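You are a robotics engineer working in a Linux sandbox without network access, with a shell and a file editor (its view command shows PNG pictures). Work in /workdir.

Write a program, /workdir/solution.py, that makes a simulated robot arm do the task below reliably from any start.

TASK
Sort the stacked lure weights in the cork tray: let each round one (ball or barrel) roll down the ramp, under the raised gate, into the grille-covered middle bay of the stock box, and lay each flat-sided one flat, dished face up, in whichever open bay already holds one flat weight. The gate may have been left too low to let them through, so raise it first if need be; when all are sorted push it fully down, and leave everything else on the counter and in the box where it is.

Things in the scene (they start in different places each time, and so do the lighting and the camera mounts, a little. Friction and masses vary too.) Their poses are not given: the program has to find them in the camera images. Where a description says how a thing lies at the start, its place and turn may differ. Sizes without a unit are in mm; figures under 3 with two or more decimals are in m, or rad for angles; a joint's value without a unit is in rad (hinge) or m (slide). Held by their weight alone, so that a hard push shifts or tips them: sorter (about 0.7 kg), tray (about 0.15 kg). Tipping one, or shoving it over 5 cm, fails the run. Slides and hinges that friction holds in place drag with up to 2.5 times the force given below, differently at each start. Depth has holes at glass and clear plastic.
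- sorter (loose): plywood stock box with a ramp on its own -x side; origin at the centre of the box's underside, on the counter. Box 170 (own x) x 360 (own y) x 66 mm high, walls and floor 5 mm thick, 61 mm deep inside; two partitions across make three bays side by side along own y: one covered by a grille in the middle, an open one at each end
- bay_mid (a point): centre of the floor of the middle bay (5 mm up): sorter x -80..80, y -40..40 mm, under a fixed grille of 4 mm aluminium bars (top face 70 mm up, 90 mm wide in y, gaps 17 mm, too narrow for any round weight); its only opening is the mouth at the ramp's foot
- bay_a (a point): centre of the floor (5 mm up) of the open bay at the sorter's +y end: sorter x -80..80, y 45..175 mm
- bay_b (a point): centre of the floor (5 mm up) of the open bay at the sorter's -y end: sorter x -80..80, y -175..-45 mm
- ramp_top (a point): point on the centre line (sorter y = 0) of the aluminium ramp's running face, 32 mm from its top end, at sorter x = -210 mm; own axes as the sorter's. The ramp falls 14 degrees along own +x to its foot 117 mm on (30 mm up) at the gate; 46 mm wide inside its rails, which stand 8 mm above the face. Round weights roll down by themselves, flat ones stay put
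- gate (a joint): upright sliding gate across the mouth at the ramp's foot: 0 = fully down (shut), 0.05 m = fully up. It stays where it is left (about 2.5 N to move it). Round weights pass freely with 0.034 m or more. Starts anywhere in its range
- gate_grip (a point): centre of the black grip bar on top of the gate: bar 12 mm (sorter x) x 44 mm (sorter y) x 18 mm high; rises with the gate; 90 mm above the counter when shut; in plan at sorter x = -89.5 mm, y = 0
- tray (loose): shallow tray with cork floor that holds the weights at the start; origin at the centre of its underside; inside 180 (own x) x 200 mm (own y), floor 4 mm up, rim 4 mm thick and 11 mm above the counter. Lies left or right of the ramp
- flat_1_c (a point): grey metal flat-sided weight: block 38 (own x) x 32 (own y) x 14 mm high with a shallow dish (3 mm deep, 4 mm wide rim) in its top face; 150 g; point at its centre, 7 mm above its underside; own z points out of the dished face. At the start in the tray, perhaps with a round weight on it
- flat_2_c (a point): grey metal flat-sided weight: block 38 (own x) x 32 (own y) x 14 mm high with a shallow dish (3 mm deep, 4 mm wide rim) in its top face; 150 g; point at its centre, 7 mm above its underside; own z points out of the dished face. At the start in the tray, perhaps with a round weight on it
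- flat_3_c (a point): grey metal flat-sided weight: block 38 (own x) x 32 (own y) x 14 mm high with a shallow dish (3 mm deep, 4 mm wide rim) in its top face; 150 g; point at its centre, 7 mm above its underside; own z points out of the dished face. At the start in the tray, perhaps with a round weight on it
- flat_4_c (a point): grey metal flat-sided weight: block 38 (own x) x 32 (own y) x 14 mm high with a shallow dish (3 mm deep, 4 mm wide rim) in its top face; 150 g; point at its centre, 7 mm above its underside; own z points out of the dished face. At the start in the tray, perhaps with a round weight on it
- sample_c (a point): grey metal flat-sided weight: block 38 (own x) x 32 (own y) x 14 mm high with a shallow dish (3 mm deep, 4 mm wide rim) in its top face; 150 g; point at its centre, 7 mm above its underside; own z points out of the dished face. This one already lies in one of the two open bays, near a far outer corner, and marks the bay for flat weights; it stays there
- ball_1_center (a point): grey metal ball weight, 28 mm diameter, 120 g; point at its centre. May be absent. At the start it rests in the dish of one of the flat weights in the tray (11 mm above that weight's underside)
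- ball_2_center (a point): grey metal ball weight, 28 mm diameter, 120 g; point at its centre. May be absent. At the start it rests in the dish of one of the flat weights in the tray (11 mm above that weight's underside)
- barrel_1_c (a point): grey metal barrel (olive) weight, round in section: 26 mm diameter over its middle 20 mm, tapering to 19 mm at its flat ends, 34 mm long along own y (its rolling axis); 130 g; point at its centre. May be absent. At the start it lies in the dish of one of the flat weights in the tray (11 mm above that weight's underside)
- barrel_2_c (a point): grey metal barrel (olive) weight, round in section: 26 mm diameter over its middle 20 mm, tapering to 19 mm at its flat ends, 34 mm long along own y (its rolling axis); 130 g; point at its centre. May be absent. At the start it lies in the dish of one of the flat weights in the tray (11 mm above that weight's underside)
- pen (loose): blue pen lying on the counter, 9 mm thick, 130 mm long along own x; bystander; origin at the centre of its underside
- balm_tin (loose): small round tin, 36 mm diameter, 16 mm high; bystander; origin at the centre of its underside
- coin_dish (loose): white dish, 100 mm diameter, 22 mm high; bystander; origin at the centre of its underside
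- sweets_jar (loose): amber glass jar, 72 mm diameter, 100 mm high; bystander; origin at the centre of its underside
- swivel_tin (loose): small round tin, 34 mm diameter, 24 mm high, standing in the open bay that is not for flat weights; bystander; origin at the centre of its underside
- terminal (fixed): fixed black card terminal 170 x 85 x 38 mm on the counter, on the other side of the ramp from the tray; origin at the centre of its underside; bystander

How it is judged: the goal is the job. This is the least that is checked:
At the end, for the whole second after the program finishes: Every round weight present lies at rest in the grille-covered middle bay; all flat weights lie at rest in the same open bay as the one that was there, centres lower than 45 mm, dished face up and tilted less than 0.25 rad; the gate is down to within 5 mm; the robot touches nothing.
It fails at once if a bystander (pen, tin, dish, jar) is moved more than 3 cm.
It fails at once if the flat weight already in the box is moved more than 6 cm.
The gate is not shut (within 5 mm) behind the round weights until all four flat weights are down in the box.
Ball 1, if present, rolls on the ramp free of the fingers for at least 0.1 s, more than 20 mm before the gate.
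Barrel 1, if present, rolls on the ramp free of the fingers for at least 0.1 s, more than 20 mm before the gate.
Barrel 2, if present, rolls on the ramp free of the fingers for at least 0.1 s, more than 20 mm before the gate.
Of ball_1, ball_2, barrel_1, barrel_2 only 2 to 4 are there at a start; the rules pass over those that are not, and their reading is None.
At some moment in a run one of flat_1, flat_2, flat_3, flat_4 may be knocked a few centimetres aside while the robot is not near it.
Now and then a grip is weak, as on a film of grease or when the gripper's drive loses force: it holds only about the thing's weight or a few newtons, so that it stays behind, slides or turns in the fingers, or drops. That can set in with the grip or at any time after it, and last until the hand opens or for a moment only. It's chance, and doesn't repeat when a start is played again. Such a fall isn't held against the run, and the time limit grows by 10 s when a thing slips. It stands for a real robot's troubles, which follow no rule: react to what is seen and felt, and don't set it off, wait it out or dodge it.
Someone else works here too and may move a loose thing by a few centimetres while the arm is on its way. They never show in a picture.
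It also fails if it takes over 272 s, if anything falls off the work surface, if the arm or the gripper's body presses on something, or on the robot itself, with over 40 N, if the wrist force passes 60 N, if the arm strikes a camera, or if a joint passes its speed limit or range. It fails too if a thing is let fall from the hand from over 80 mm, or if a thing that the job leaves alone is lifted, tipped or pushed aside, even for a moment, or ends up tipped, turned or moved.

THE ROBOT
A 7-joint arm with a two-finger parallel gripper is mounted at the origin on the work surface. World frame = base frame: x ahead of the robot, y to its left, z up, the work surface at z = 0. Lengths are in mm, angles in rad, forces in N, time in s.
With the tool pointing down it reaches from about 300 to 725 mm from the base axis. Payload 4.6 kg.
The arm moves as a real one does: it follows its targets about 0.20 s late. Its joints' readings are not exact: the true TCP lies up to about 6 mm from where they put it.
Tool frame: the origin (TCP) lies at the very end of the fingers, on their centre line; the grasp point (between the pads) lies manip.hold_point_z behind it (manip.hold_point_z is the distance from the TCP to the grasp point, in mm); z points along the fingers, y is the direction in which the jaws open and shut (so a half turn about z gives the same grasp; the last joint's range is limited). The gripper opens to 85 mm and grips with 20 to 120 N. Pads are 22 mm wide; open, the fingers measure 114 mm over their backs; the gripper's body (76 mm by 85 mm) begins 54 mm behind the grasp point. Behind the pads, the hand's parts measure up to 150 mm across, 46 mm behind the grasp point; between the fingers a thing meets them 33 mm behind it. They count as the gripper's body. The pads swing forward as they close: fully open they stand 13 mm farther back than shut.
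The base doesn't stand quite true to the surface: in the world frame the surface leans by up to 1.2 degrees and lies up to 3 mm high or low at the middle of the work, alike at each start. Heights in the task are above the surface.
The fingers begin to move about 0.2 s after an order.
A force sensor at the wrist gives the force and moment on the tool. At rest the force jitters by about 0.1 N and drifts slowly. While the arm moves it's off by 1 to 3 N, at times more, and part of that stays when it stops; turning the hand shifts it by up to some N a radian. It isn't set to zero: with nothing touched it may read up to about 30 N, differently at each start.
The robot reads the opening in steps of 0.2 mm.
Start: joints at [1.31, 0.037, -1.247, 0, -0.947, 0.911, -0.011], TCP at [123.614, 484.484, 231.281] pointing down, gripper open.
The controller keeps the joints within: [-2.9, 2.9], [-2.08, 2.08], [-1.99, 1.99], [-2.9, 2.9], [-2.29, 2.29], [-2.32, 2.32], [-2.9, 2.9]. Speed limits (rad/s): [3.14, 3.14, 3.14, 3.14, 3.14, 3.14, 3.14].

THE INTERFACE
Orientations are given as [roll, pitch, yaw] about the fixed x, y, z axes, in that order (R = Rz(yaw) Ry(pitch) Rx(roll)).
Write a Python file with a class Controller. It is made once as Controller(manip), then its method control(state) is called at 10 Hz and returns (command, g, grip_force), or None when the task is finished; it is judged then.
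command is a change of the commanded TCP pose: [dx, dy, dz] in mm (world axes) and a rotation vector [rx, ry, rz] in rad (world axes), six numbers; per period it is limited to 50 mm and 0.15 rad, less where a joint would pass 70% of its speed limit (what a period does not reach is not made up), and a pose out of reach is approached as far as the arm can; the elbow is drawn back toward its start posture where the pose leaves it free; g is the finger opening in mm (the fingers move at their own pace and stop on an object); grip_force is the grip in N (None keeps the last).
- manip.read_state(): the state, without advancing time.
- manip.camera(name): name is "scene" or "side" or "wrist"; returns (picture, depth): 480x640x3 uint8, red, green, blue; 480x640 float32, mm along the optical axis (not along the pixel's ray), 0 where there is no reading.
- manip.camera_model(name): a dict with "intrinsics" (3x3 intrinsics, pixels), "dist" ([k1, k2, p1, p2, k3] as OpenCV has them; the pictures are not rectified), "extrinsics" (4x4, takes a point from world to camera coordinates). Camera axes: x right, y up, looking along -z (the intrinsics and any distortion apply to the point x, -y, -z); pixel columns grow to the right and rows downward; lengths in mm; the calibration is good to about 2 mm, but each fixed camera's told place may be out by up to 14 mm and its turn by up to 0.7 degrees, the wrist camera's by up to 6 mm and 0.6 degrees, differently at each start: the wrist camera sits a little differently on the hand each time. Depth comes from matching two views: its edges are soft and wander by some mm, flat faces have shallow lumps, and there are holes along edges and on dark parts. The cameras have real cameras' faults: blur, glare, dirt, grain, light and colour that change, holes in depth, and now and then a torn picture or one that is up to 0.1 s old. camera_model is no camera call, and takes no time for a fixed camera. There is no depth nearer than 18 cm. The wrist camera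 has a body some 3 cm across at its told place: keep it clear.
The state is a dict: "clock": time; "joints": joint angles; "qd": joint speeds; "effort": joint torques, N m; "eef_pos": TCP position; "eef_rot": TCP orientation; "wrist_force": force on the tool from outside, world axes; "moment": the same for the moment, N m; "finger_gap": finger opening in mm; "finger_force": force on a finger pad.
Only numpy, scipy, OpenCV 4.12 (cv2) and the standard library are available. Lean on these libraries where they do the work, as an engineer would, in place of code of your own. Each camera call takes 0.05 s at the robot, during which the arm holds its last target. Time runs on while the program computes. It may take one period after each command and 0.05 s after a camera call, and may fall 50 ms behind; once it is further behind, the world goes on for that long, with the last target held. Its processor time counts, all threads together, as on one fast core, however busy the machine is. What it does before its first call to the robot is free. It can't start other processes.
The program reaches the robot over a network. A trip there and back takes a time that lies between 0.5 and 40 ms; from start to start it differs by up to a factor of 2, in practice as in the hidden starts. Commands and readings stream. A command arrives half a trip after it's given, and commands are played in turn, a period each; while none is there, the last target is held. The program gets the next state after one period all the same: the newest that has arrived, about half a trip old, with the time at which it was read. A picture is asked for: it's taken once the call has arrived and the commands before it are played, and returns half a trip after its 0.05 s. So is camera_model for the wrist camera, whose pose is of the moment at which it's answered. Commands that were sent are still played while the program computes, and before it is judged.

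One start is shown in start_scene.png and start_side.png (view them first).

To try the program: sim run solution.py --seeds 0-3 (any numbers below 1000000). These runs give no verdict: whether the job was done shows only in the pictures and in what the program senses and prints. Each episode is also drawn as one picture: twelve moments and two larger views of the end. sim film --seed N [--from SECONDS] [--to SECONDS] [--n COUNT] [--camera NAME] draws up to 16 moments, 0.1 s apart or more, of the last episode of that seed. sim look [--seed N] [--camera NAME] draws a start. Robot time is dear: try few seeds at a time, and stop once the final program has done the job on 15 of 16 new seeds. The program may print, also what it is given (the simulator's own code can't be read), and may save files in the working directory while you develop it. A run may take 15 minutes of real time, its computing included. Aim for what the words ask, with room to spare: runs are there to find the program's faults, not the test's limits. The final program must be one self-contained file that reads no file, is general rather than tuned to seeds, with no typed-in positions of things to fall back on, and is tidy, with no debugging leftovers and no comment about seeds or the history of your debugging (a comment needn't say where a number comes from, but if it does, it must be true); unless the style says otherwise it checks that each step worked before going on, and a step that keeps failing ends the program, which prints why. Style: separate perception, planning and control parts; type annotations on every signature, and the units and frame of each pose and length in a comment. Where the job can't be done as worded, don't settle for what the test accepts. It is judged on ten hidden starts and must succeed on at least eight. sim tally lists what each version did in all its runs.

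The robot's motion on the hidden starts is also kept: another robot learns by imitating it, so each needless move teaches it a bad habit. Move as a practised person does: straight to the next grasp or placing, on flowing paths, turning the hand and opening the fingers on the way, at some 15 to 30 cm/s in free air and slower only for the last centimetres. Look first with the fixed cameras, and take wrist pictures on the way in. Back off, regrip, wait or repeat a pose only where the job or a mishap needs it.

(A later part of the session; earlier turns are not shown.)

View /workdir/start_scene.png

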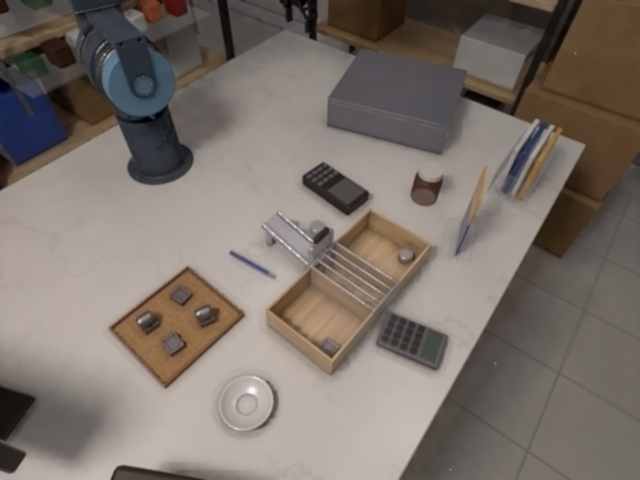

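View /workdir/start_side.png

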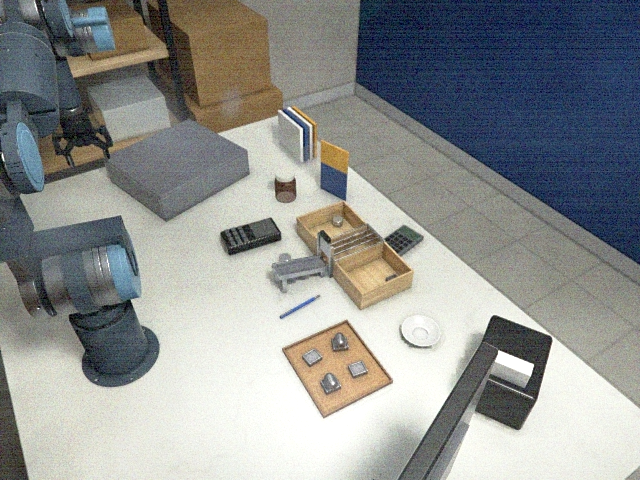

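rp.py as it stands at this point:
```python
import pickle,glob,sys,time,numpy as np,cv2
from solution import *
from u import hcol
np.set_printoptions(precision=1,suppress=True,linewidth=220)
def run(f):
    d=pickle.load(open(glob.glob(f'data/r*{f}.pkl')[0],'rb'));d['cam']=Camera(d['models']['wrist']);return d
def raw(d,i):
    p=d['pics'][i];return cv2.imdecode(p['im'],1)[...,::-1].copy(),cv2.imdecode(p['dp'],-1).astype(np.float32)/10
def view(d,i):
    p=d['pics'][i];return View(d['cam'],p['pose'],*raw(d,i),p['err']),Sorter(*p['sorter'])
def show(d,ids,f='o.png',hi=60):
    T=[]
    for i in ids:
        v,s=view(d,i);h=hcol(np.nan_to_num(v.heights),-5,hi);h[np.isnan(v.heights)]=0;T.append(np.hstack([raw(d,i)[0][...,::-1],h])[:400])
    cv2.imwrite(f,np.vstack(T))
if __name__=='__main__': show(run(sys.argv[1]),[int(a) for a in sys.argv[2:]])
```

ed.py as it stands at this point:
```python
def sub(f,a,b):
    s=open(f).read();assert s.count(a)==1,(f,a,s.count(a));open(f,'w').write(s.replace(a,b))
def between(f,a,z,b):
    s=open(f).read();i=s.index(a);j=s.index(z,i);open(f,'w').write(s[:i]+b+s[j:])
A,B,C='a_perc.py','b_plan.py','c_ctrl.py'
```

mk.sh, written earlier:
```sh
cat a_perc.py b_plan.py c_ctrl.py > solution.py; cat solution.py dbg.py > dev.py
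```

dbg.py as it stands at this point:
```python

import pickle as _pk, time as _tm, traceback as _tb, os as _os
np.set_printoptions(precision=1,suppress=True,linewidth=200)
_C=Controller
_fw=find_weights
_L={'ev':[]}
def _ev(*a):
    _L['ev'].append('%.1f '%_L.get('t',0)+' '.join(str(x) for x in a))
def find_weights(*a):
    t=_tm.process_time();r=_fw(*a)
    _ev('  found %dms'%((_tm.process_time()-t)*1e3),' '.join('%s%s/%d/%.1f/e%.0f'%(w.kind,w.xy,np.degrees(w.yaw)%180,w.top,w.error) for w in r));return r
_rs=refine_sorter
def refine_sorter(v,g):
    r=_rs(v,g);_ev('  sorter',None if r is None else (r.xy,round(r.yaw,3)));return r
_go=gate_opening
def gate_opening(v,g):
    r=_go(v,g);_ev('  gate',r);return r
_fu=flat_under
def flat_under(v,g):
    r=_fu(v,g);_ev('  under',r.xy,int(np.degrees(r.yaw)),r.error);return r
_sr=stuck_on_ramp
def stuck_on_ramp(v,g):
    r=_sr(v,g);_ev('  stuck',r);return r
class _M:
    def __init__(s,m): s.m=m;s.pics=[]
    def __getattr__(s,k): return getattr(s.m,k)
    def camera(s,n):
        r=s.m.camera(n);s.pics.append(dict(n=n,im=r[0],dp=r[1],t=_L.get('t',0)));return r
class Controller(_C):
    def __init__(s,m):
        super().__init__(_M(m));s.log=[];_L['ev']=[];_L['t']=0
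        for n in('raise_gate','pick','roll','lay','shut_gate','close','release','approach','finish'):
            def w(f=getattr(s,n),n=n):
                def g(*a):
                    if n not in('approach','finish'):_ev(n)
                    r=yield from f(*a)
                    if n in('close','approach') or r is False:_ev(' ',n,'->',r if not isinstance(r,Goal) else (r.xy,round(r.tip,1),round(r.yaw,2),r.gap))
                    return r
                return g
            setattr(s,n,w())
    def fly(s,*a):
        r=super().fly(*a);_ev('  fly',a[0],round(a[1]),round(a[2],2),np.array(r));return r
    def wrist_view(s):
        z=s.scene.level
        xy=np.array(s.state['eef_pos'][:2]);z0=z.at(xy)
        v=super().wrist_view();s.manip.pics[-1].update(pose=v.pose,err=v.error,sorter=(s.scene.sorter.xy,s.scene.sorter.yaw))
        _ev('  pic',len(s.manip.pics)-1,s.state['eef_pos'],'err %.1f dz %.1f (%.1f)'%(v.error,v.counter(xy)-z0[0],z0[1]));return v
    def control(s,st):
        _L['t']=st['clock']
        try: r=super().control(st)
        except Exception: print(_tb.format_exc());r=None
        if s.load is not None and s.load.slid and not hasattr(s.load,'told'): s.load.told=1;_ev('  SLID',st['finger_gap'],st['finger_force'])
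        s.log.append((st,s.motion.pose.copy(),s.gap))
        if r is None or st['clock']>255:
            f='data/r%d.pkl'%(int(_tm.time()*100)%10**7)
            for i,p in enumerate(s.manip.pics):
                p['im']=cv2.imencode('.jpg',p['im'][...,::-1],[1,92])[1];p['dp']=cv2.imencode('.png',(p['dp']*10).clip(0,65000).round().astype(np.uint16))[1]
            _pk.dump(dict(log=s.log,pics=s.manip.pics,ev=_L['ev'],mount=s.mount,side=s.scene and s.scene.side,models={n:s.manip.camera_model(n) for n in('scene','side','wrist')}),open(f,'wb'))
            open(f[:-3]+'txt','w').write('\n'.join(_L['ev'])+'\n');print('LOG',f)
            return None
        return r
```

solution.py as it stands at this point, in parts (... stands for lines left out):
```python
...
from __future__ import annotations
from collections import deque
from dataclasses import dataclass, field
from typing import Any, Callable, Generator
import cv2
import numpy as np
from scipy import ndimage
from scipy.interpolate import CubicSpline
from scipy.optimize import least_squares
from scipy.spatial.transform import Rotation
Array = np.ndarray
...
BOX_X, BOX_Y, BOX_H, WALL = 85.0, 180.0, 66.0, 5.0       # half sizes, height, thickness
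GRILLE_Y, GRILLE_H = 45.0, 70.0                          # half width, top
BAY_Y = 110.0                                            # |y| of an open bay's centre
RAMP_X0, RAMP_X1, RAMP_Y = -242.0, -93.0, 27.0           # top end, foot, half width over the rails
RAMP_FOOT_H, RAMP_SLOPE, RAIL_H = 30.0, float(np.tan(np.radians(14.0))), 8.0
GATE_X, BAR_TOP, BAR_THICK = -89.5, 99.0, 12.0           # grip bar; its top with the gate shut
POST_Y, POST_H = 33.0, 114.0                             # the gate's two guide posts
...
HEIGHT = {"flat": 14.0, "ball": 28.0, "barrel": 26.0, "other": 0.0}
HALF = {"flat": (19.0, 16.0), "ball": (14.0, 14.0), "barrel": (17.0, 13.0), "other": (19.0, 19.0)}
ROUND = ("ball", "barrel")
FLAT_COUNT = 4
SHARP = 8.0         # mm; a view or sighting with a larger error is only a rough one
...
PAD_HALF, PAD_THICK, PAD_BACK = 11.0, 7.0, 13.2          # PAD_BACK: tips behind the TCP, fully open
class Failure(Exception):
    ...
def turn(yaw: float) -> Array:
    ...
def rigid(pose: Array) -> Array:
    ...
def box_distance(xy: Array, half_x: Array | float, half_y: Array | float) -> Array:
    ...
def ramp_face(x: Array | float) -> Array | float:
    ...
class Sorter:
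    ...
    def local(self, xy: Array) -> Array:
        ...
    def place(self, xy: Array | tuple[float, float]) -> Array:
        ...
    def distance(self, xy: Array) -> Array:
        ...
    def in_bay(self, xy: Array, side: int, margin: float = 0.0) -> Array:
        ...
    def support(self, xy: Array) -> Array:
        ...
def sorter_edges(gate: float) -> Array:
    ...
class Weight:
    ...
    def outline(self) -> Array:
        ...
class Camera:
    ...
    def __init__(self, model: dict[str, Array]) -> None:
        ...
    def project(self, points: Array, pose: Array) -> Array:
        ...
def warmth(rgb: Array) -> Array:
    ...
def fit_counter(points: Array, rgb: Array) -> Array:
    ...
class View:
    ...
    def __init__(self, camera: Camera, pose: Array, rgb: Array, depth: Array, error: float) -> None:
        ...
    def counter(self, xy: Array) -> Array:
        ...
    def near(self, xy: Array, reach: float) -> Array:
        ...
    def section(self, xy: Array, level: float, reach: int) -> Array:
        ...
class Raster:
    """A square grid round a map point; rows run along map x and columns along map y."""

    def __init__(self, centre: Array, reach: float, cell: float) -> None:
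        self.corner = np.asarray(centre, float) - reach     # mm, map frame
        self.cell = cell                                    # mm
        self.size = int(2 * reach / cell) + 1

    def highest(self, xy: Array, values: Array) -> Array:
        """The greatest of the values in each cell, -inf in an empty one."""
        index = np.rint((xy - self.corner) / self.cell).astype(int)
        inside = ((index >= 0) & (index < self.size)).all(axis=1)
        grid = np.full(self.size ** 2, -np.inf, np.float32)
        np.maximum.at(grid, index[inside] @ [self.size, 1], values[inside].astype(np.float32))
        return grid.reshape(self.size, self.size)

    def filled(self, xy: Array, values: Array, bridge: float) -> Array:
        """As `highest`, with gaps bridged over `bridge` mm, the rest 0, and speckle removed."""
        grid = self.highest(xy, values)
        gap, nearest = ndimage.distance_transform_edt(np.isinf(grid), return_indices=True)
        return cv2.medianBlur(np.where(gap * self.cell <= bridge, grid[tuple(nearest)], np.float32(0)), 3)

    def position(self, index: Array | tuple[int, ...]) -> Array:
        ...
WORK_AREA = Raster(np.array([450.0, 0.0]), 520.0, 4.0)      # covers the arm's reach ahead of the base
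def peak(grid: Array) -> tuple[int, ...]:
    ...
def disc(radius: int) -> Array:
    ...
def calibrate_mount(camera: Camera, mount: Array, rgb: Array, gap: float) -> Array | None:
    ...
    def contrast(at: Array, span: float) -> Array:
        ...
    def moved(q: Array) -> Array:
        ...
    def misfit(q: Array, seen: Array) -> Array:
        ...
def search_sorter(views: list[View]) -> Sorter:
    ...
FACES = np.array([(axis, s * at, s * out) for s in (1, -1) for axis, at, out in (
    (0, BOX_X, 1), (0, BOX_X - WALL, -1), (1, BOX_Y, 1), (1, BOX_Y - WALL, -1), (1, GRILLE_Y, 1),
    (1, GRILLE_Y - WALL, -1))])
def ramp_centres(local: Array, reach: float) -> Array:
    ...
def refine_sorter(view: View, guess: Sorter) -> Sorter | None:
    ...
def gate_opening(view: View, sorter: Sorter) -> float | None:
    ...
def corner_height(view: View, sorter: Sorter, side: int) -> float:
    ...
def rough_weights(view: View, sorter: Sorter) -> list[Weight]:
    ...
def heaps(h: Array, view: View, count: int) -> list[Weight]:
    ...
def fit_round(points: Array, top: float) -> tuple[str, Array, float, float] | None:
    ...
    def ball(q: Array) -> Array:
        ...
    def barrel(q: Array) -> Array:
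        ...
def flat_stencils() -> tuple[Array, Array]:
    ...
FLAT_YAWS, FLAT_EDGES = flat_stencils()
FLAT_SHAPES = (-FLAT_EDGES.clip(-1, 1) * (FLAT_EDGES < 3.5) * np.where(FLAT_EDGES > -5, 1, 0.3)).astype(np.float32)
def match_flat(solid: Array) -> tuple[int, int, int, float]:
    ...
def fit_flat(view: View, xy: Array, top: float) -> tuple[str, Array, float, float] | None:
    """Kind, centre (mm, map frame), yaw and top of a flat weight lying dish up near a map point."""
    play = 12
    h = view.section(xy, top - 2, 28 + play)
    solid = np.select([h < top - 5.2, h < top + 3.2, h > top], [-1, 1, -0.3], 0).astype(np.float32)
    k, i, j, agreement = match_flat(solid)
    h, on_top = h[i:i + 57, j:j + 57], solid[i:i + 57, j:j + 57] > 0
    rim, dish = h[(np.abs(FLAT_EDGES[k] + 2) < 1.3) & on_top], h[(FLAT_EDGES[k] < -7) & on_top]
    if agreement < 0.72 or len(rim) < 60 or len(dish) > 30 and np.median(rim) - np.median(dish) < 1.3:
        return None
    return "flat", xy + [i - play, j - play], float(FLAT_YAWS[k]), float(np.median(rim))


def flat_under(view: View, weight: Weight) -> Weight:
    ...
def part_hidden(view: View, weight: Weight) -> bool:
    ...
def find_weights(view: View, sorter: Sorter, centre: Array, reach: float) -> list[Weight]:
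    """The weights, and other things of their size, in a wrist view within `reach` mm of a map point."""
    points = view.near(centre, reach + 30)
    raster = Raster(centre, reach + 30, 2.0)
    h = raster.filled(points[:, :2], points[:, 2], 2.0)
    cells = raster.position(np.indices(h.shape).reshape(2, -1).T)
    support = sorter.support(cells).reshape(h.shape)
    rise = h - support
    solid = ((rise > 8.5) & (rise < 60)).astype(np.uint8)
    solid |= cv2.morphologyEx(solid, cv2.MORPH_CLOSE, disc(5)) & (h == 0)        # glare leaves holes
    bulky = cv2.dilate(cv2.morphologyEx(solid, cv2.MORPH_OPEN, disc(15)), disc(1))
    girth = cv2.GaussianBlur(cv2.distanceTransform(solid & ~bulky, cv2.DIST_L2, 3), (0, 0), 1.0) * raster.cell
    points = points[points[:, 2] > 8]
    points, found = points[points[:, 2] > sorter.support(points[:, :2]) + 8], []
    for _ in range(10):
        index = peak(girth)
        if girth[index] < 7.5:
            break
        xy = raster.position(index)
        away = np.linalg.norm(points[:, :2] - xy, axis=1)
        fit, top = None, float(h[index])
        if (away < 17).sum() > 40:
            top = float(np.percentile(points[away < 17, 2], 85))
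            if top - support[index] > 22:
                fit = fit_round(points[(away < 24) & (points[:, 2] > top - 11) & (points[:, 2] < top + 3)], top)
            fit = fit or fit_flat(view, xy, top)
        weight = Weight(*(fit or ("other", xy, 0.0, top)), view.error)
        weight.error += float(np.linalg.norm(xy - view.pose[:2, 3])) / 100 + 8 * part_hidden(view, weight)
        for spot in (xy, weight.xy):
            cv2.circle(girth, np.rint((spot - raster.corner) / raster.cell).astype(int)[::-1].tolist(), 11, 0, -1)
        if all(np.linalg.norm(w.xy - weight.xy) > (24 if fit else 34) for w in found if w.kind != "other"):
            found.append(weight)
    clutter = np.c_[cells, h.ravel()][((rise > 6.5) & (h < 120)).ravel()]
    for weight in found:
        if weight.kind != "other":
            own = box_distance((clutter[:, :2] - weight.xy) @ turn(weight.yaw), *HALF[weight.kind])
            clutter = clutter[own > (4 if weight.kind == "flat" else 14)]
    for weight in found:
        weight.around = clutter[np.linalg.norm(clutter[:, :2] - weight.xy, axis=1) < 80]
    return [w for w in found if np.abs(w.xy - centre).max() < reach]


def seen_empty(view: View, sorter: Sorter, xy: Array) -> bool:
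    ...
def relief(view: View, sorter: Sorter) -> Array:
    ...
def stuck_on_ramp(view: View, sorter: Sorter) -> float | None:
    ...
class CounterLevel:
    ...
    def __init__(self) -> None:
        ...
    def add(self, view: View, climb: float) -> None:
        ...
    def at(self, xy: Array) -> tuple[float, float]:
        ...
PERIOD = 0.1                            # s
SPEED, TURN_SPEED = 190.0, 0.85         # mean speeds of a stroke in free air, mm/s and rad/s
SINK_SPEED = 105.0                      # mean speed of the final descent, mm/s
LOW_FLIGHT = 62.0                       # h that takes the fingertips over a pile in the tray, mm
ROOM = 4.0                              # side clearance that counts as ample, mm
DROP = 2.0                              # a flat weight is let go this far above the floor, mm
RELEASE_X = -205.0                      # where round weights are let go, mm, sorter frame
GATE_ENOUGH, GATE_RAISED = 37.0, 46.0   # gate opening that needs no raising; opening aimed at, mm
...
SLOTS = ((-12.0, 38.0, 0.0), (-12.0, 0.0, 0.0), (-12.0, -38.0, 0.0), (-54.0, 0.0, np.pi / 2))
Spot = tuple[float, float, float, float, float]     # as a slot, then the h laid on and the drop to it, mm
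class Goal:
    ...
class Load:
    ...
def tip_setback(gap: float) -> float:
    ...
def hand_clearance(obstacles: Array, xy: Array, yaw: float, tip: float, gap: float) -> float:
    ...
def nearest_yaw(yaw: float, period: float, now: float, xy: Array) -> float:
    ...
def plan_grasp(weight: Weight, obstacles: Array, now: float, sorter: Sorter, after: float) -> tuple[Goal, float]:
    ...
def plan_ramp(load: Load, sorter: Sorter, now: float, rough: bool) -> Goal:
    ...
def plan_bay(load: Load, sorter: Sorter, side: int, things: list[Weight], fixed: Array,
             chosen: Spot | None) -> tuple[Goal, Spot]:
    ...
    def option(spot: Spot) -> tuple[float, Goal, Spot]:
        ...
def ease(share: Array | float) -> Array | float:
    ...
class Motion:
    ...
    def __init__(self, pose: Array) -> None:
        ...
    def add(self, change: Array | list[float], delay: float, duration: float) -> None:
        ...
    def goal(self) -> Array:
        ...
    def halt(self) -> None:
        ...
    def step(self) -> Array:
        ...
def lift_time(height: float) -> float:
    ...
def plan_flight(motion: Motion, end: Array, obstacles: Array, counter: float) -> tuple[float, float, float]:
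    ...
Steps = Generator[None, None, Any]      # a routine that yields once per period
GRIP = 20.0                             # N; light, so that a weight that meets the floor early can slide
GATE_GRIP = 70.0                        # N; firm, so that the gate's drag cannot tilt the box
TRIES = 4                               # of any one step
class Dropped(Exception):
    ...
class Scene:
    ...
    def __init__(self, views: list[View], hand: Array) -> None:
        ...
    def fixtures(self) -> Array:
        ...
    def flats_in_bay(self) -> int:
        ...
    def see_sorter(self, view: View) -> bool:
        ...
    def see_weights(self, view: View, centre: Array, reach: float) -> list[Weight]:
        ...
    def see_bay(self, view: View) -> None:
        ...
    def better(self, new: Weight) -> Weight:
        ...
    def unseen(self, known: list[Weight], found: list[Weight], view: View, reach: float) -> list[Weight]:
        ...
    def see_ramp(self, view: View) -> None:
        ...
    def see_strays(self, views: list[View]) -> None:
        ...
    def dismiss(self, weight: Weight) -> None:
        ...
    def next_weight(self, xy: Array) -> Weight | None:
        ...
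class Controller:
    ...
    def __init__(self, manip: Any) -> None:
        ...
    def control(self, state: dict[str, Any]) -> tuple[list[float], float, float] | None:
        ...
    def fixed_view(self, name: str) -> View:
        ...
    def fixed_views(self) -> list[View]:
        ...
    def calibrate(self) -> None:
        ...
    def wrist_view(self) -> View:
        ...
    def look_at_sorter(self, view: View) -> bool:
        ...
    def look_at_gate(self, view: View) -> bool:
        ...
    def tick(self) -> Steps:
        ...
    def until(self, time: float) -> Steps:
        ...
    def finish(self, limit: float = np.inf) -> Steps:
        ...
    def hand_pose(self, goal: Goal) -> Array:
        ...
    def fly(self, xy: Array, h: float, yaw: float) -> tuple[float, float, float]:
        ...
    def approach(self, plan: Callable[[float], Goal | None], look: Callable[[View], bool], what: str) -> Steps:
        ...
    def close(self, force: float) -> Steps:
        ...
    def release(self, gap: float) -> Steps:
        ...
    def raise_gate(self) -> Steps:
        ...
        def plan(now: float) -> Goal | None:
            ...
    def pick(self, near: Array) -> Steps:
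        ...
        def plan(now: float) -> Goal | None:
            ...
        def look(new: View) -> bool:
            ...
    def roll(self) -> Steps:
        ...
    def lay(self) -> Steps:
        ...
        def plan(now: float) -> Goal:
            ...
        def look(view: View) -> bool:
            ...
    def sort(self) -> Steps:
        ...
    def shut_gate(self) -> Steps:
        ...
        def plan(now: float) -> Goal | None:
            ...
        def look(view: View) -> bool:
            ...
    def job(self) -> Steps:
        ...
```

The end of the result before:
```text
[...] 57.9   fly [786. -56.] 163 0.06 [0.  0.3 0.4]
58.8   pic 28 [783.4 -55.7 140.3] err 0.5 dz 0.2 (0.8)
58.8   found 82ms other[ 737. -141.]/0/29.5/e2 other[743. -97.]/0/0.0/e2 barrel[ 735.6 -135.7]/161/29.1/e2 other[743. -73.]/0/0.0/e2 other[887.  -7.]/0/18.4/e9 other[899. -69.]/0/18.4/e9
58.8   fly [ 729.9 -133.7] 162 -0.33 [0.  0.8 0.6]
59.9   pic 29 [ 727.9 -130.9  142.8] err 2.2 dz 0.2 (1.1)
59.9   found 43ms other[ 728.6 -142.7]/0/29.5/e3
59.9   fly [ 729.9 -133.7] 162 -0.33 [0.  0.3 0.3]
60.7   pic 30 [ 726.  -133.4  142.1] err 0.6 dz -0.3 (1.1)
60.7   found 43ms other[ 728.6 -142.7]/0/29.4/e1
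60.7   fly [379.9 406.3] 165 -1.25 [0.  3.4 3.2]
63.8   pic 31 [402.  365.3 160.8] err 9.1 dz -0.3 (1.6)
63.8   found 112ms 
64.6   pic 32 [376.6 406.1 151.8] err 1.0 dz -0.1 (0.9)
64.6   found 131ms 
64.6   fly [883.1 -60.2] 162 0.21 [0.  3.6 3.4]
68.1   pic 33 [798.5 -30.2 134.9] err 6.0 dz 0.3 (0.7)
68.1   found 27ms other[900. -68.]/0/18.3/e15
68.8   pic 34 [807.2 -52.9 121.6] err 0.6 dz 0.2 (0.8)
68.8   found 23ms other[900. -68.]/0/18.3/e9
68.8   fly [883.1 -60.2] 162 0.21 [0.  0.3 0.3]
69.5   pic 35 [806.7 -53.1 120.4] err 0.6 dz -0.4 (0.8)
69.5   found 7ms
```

```bash
cd /workdir; awk '$1<33' data/r1616609.txt | cut -c1-220; python3 rp.py 1616609 19 21 27
```

View /workdir/o.png

```text
0.0   sorter (array([676.3,   0.6]), 0.065)
0.0   sorter None
0.0   gate 41.56849670410156
0.0 raise_gate
0.0   approach -> None
0.0 pick
0.0   fly [ 418. -296.] 112 0.06 [0.  4.4 4.2]
4.4   pic 3 [ 403.8 -259.2  115.3] err 7.4 dz -7.5 (4.4)
4.4   sorter None
4.4   found 39ms barrel[ 404.6 -382.8]/66/40.7/e9 barrel[ 415.2 -296.7]/111/40.4/e8 other[ 331. -383.]/0/17.6/e10
5.1   pic 4 [ 415.5 -295.8  103.8] err 2.0 dz -0.9 (0.8)
5.1   sorter None
5.1   found 41ms barrel[ 415.2 -296.4]/111/40.5/e3 barrel[ 405.2 -382.6]/66/40.6/e12 flat[ 331.2 -294.7]/9/17.1/e12
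5.1   approach -> (array([ 415.2, -296.4]), 21.0, 0.38, 54.0)
5.8 close
6.3   close -> 33.415
6.3   under [ 416.2 -298.4] 27 5.0
6.3 roll
6.3   fly [471.8 -12.6] 135 0.06 [0.2 1.5 1.6]
7.7   pic 5 [ 455.2 -103.2  131.3] err 15.2 dz 0.4 (0.9)
7.7   sorter (array([670.5,   0.6]), 0.065)
8.3   pic 6 [466.3 -14.6 121.6] err 1.4 dz -0.2 (0.8)
8.3   sorter (array([670.5,   0.5]), 0.064)
8.3   approach -> (array([466. , -12.7]), 70.7, 0.06, 47.415)
8.9 release
9.2 pick
9.2   fly [ 405.2 -382.6] 112 -0.41 [0.2 2.  1.9]
11.0   pic 7 [ 415.9 -318.8  108.2] err 12.4 dz 0.0 (0.8)
11.0   found 59ms barrel[ 404.7 -382.8]/66/40.6/e13 flat[ 415.2 -296.6]/21/17.7/e13 flat[ 335.2 -295.6]/102/17.0/e22 flat[ 329.2 -381.6]/156/17.2/e22
11.7   pic 8 [ 405.4 -382.    95.2] err 1.0 dz -0.1 (0.8)
11.7   found 39ms barrel[ 405.  -382.9]/66/40.6/e2 flat[ 418.7 -294.8]/108/16.8/e2 flat[ 328.7 -296.8]/9/17.0/e11
11.7   approach -> (array([ 405. , -382.9]), 21.1, -0.41, 54.0)
12.3 close
12.4   sorter (array([677.2,   0.4]), 0.062)
12.4   stuck None
12.8   close -> 33.415
12.8   under [ 405.  -385.9] 168 5.0
12.8 roll
12.8   fly [466.  -12.7] 135 0.06 [0.2 2.  2. ]
15.2   pic 10 [465.9 -15.4 121.6] err 1.8 dz 0.1 (0.8)
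15.2   sorter (array([671.8,   0.2]), 0.062)
15.2   approach -> (array([467.2, -12.5]), 70.7, 0.06, 47.415)
15.7 release
16.0 pick
16.0   fly [ 418.7 -294.8] 112 0.31 [0.2 1.5 1.5]
17.9   pic 11 [ 419.5 -292.9   96.5] err 1.4 dz -0.8 (0.7)
17.9   found 51ms flat[ 415.7 -295.8]/21/17.8/e2 flat[ 331.7 -294.8]/9/17.2/e3 flat[ 407.7 -383.8]/66/16.9/e11
17.9   approach -> (array([ 415.7, -295.8]), 7.3, 0.37, 52.0)
18.8 close
18.9   sorter (array([677.5,   0.6]), 0.062)
18.9   stuck None
19.2   close -> 31.622000000000003
19.2 lay
19.2   fly [650.6 147.2] 135 1.63 [0.2 2.6 2.7]
22.3   pic 13 [650.3 146.  117.4] err 1.5 dz 1.0 (1.4)
22.3   sorter (array([671.4,   0.8]), 0.062)
22.3   found 20ms flat[707.6 148.6]/9/18.0/e3
22.3   approach -> (array([650.3, 147.8]), 10.5, 1.63, 38.622)
23.2 release
23.5 pick
23.5   fly [ 331.7 -294.8] 112 0.16 [0.4 2.9 3.1]
27.0   pic 14 [ 332.5 -293.8   98.7] err 1.1 dz -0.4 (1.0)
27.0   found 50ms flat[ 327.7 -378.8]/156/17.7/e2 flat[ 404.7 -382.8]/156/17.7/e2 flat[ 329.7 -293.8]/12/17.8/e2
27.0   approach -> (array([ 329.7, -293.8]), 7.3, 0.21, 52.0)
27.7 close
28.2   close -> 31.459
28.2 lay
28.2   fly [652.9 105.8] 135 1.63 [0.2 2.7 2.8]
31.4   pic 15 [652.7 105.  117.4] err 1.3 dz 0.7 (1.2)
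31.4   sorter (array([671.4,   0.9]), 0.062)
31.4   found 39ms flat[707.7 153.7]/96/18.8/e2 flat[650.7 146.7]/96/18.9/e2
31.4   approach -> (array([652.9, 105.9]), 10.5, 1.63, 38.459)
32.3 release
32.6 pick
32.6   fly [ 404.7 -382.8] 112 1.15 [0.3 2.9 3. ]
```

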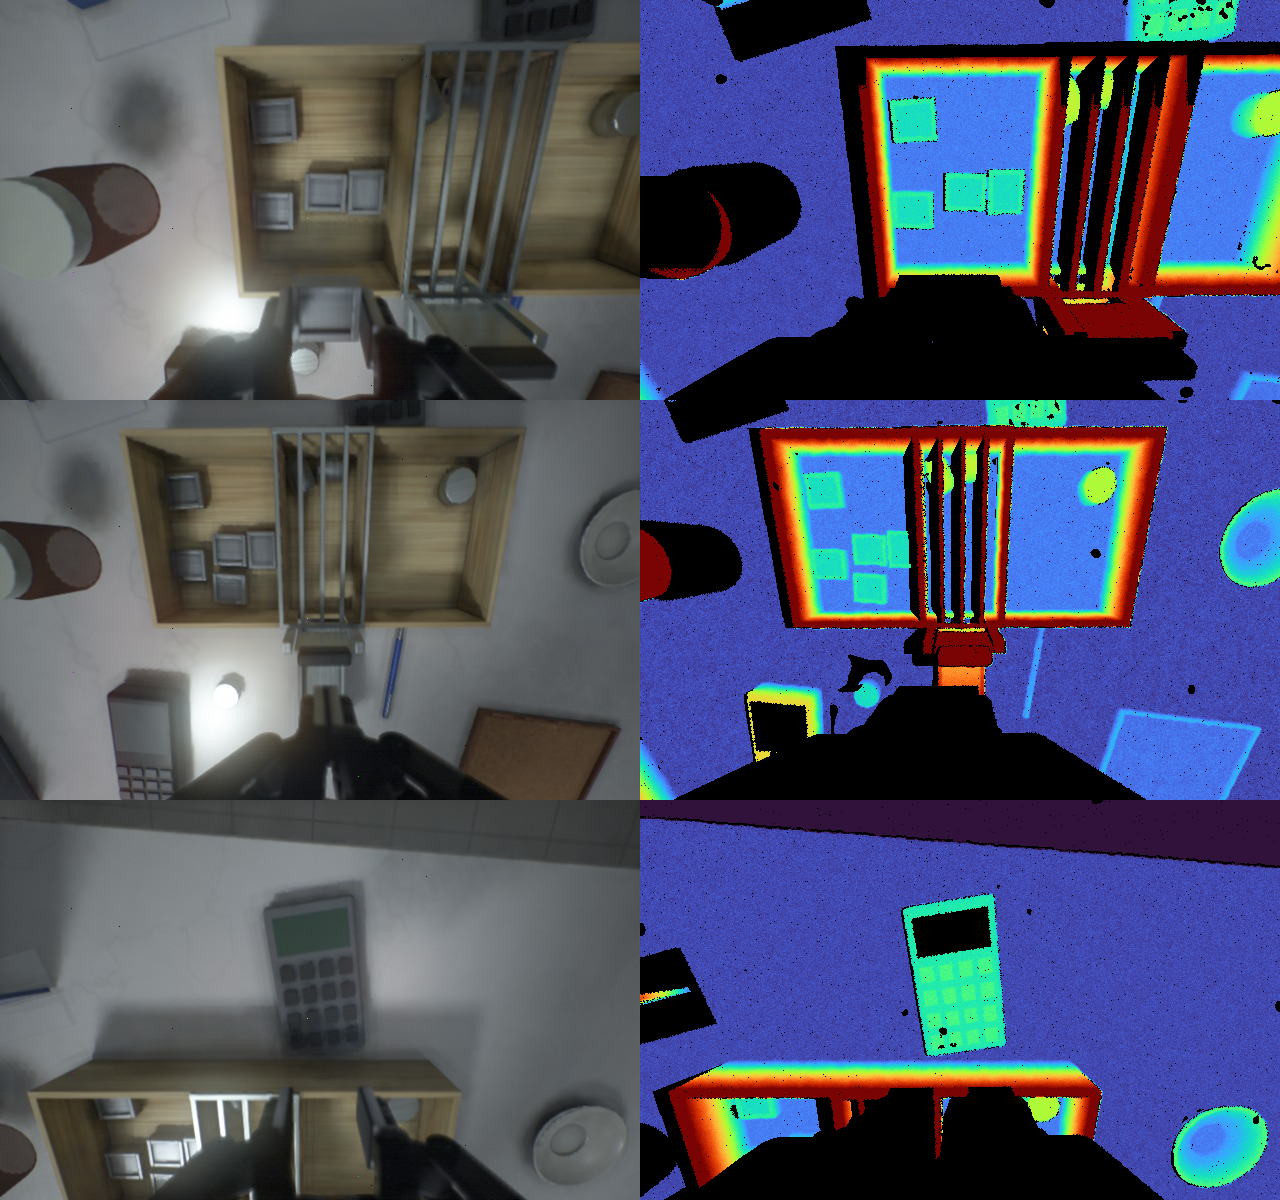

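```bash
cd /workdir; python3 - <<'E'
from ed import *
sub(A,'''    clutter = np.c_[cells, h.ravel()][((rise > 6.5) & (h < 120)).ravel()]
''','''    dense = cv2.blur(raster.count(raised[:, :2]), (3, 3)) > 1.1        # not the stray pixels along edges
    clutter = np.c_[cells, h.ravel()][(dense & (rise > 6) & (h < 120)).ravel()]
''')
sub(A,'''    points = points[points[:, 2] > 8]
    points, found = points[points[:, 2] > sorter.support(points[:, :2]) + 8], []
''','''    raised = points[points[:, 2] > 7]
    points, found = raised[raised[:, 2] > sorter.support(raised[:, :2]) + 8], []
''')
between(A,'    def highest(','    def filled(','''    def bins(self, xy: Array) -> tuple[Array, Array]:
        """Flat cell numbers of those map points that fall on the grid, and which points they are."""
        index = np.rint((xy - self.corner) / self.cell).astype(int)
        inside = ((index >= 0) & (index < self.size)).all(axis=1)
        return index[inside] @ [self.size, 1], inside

    def count(self, xy: Array) -> Array:
        """The number of map points in each cell."""
        return np.bincount(self.bins(xy)[0], minlength=self.size ** 2).reshape(self.size, -1).astype(np.float32)

    def highest(self, xy: Array, values: Array) -> Array:
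        """The greatest of the values in each cell, -inf in an empty one."""
        cells, inside = self.bins(xy)
        grid = np.full(self.size ** 2, -np.inf, np.float32)
        np.maximum.at(grid, cells, values[inside].astype(np.float32))
        return grid.reshape(self.size, self.size)

''')
sub(A,"np.select([h < top - 5.2, h < top + 3.2, h > top], [-1, 1, -0.3], 0)","np.select([h < top - 5.2, h < top + 3.2], [-1, 1], 0)")
E
sh mk.sh; cat > t3.py <<'E'
from rp import *
import solution as S
mf=S.match_flat;M=[]
def m2(solid):
    r=mf(solid);k=r[0];b=lambda k:cv2.matchTemplate(solid,FLAT_SHAPES[k%60],cv2.TM_CCORR).max()
    M.append((round(r[3],2),round(float(b(k)-max(b(k+30+j) for j in(-1,0,1))))));return r
S.match_flat=m2
d=run('1616609');T=[]
for i in (7,8,11,13,14,16,19,21):
    v,s=view(d,i);M.clear();W=find_weights(v,s,np.array([370,-340.]) if i not in(13,19,21) else s.place((0,110)),100)
    print(i,' '.join('%s%s/%d/%.1f/e%.0f'%(w.kind,w.xy,np.degrees(w.yaw)%180,w.top,w.error) for w in W),M)
    if i in(8,11,14,16):
        im=np.zeros((480,480,3),np.uint8)
        for w in W:
            for p in w.around: cv2.circle(im,(int(240-2*(p[1]+340)),int(240-2*(p[0]-370))),1,(255,255,255),-1)
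            for p in w.outline(): cv2.circle(im,(int(240-2*(p[1]+340)),int(240-2*(p[0]-370))),1,(0,255,0),-1)
            if w.kind=='flat':print('   ',plan_grasp(w,w.around,1.63,s,1.63),[round(hand_clearance(w.around,w.xy,w.yaw+1.57,7.3,g),1) for g in(58,48,44)])
        T.append(im)
cv2.imwrite('o.png',np.hstack(T))
E
python3 t3.py
```

View /workdir/o.png

```text
7 barrel[ 404.6 -382.8]/66/40.6/e13 flat[ 415. -297.]/21/17.7/e13 flat[ 335. -295.]/102/16.7/e22 flat[ 329. -381.]/156/17.3/e22 [(0.92, 227), (0.95, 21), (0.93, 16)]
8 barrel[ 405.  -382.9]/66/40.6/e2 flat[ 418. -295.]/111/16.9/e10 flat[ 329. -297.]/9/17.0/e11 [(0.83, 11), (0.96, 10)]
    (Goal(xy=array([ 418., -295.]), tip=6.403158187866211, yaw=0.3665191429188095, hover=112.0, width=38.0, gap=58.0, rough=True), 9.029759222857333) [9.0, 9.0, 9.0]
    (Goal(xy=array([ 329., -297.]), tip=6.489887237548828, yaw=1.7278759594743862, hover=112.0, width=38.0, gap=58.0, rough=True), 24.343842811875017) [24.3, 29.1, 31.0]
11 flat[ 415. -296.]/21/17.9/e2 flat[ 332. -294.]/9/16.9/e3 flat[ 408. -384.]/66/16.5/e11 [(0.91, 265), (0.79, 219), (0.9, 216)]
    (Goal(xy=array([ 415., -296.]), tip=7.36052131652832, yaw=1.9373154697137058, hover=112.0, width=38.0, gap=58.0, rough=False), 4.470978852828182) [4.4, 8.0, 9.8]
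    (Goal(xy=array([ 332., -294.]), tip=6.438722610473633, yaw=1.7278759594743862, hover=112.0, width=38.0, gap=58.0, rough=False), 5.301909847418123) [6.5, 11.5, 13.5]
    (Goal(xy=array([ 408., -384.]), tip=6.020969390869141, yaw=-0.4188790204786388, hover=112.0, width=38.0, gap=58.0, rough=True), 9.972054213224961) [11.7, 16.7, 18.7]
13 flat[708. 152.]/99/18.7/e3 other[761. 156.]/0/0.0/e3 [(0.95, 33)]
14 flat[ 405. -382.]/156/17.5/e2 flat[ 327. -379.]/156/17.7/e2 flat[ 330. -294.]/12/17.7/e2 [(0.9, 237), (0.83, 78), (0.94, 320)]
    (Goal(xy=array([ 405., -382.]), tip=7.049249649047852, yaw=1.1519173063162569, hover=112.0, width=38.0, gap=58.0, rough=False), 7.407440480950681) [7.6, 11.3, 13.0]
    (Goal(xy=array([ 327., -379.]), tip=7.206296920776367, yaw=1.1519173063162569, hover=112.0, width=38.0, gap=58.0, rough=False), 24.290898655550528) [24.3, 25.1, 25.7]
    (Goal(xy=array([ 330., -294.]), tip=7.216211318969727, yaw=1.7802358370342162, hover=112.0, width=38.0, gap=58.0, rough=False), 4.394926913615131) [4.5, 9.4, 11.3]
16 flat[ 404. -382.]/156/17.9/e2 flat[ 328. -377.]/156/17.4/e10 [(0.91, 222), (0.95, 180)]
    (Goal(xy=array([ 404., -382.]), tip=7.3905792236328125, yaw=1.1519173063162569, hover=112.0, width=38.0, gap=58.0, rough=False), 8.406829144144623) [8.3, 13.3, 15.3]
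    (Goal(xy=array([ 328., -377.]), tip=6.948728561401367, yaw=1.1519173063162569, hover=112.0, width=38.0, gap=58.0, rough=True), 7.963421187881414) [8.4, 13.0, 14.6]
19 flat[655.5  67. ]/3/18.8/e2 flat[708.5 154. ]/96/18.7/e2 flat[653.5 106. ]/93/18.8/e2 flat[635.5 153. ]/93/18.7/e2 [(0.9, 368), (0.98, 380), (0.91, 335), (0.83, 165)]
21 other[655.   78.1]/0/18.8/e3 flat[611.  106.1]/87/18.5/e3 flat[653.  106.1]/93/18.6/e3 flat[708.  153.1]/96/18.7/e3 flat[635.  152.1]/93/18.2/e3 [(0.7, 104), (0.9, 332), (0.83, 313), (0.9, 335), (0.78, 236)]
```

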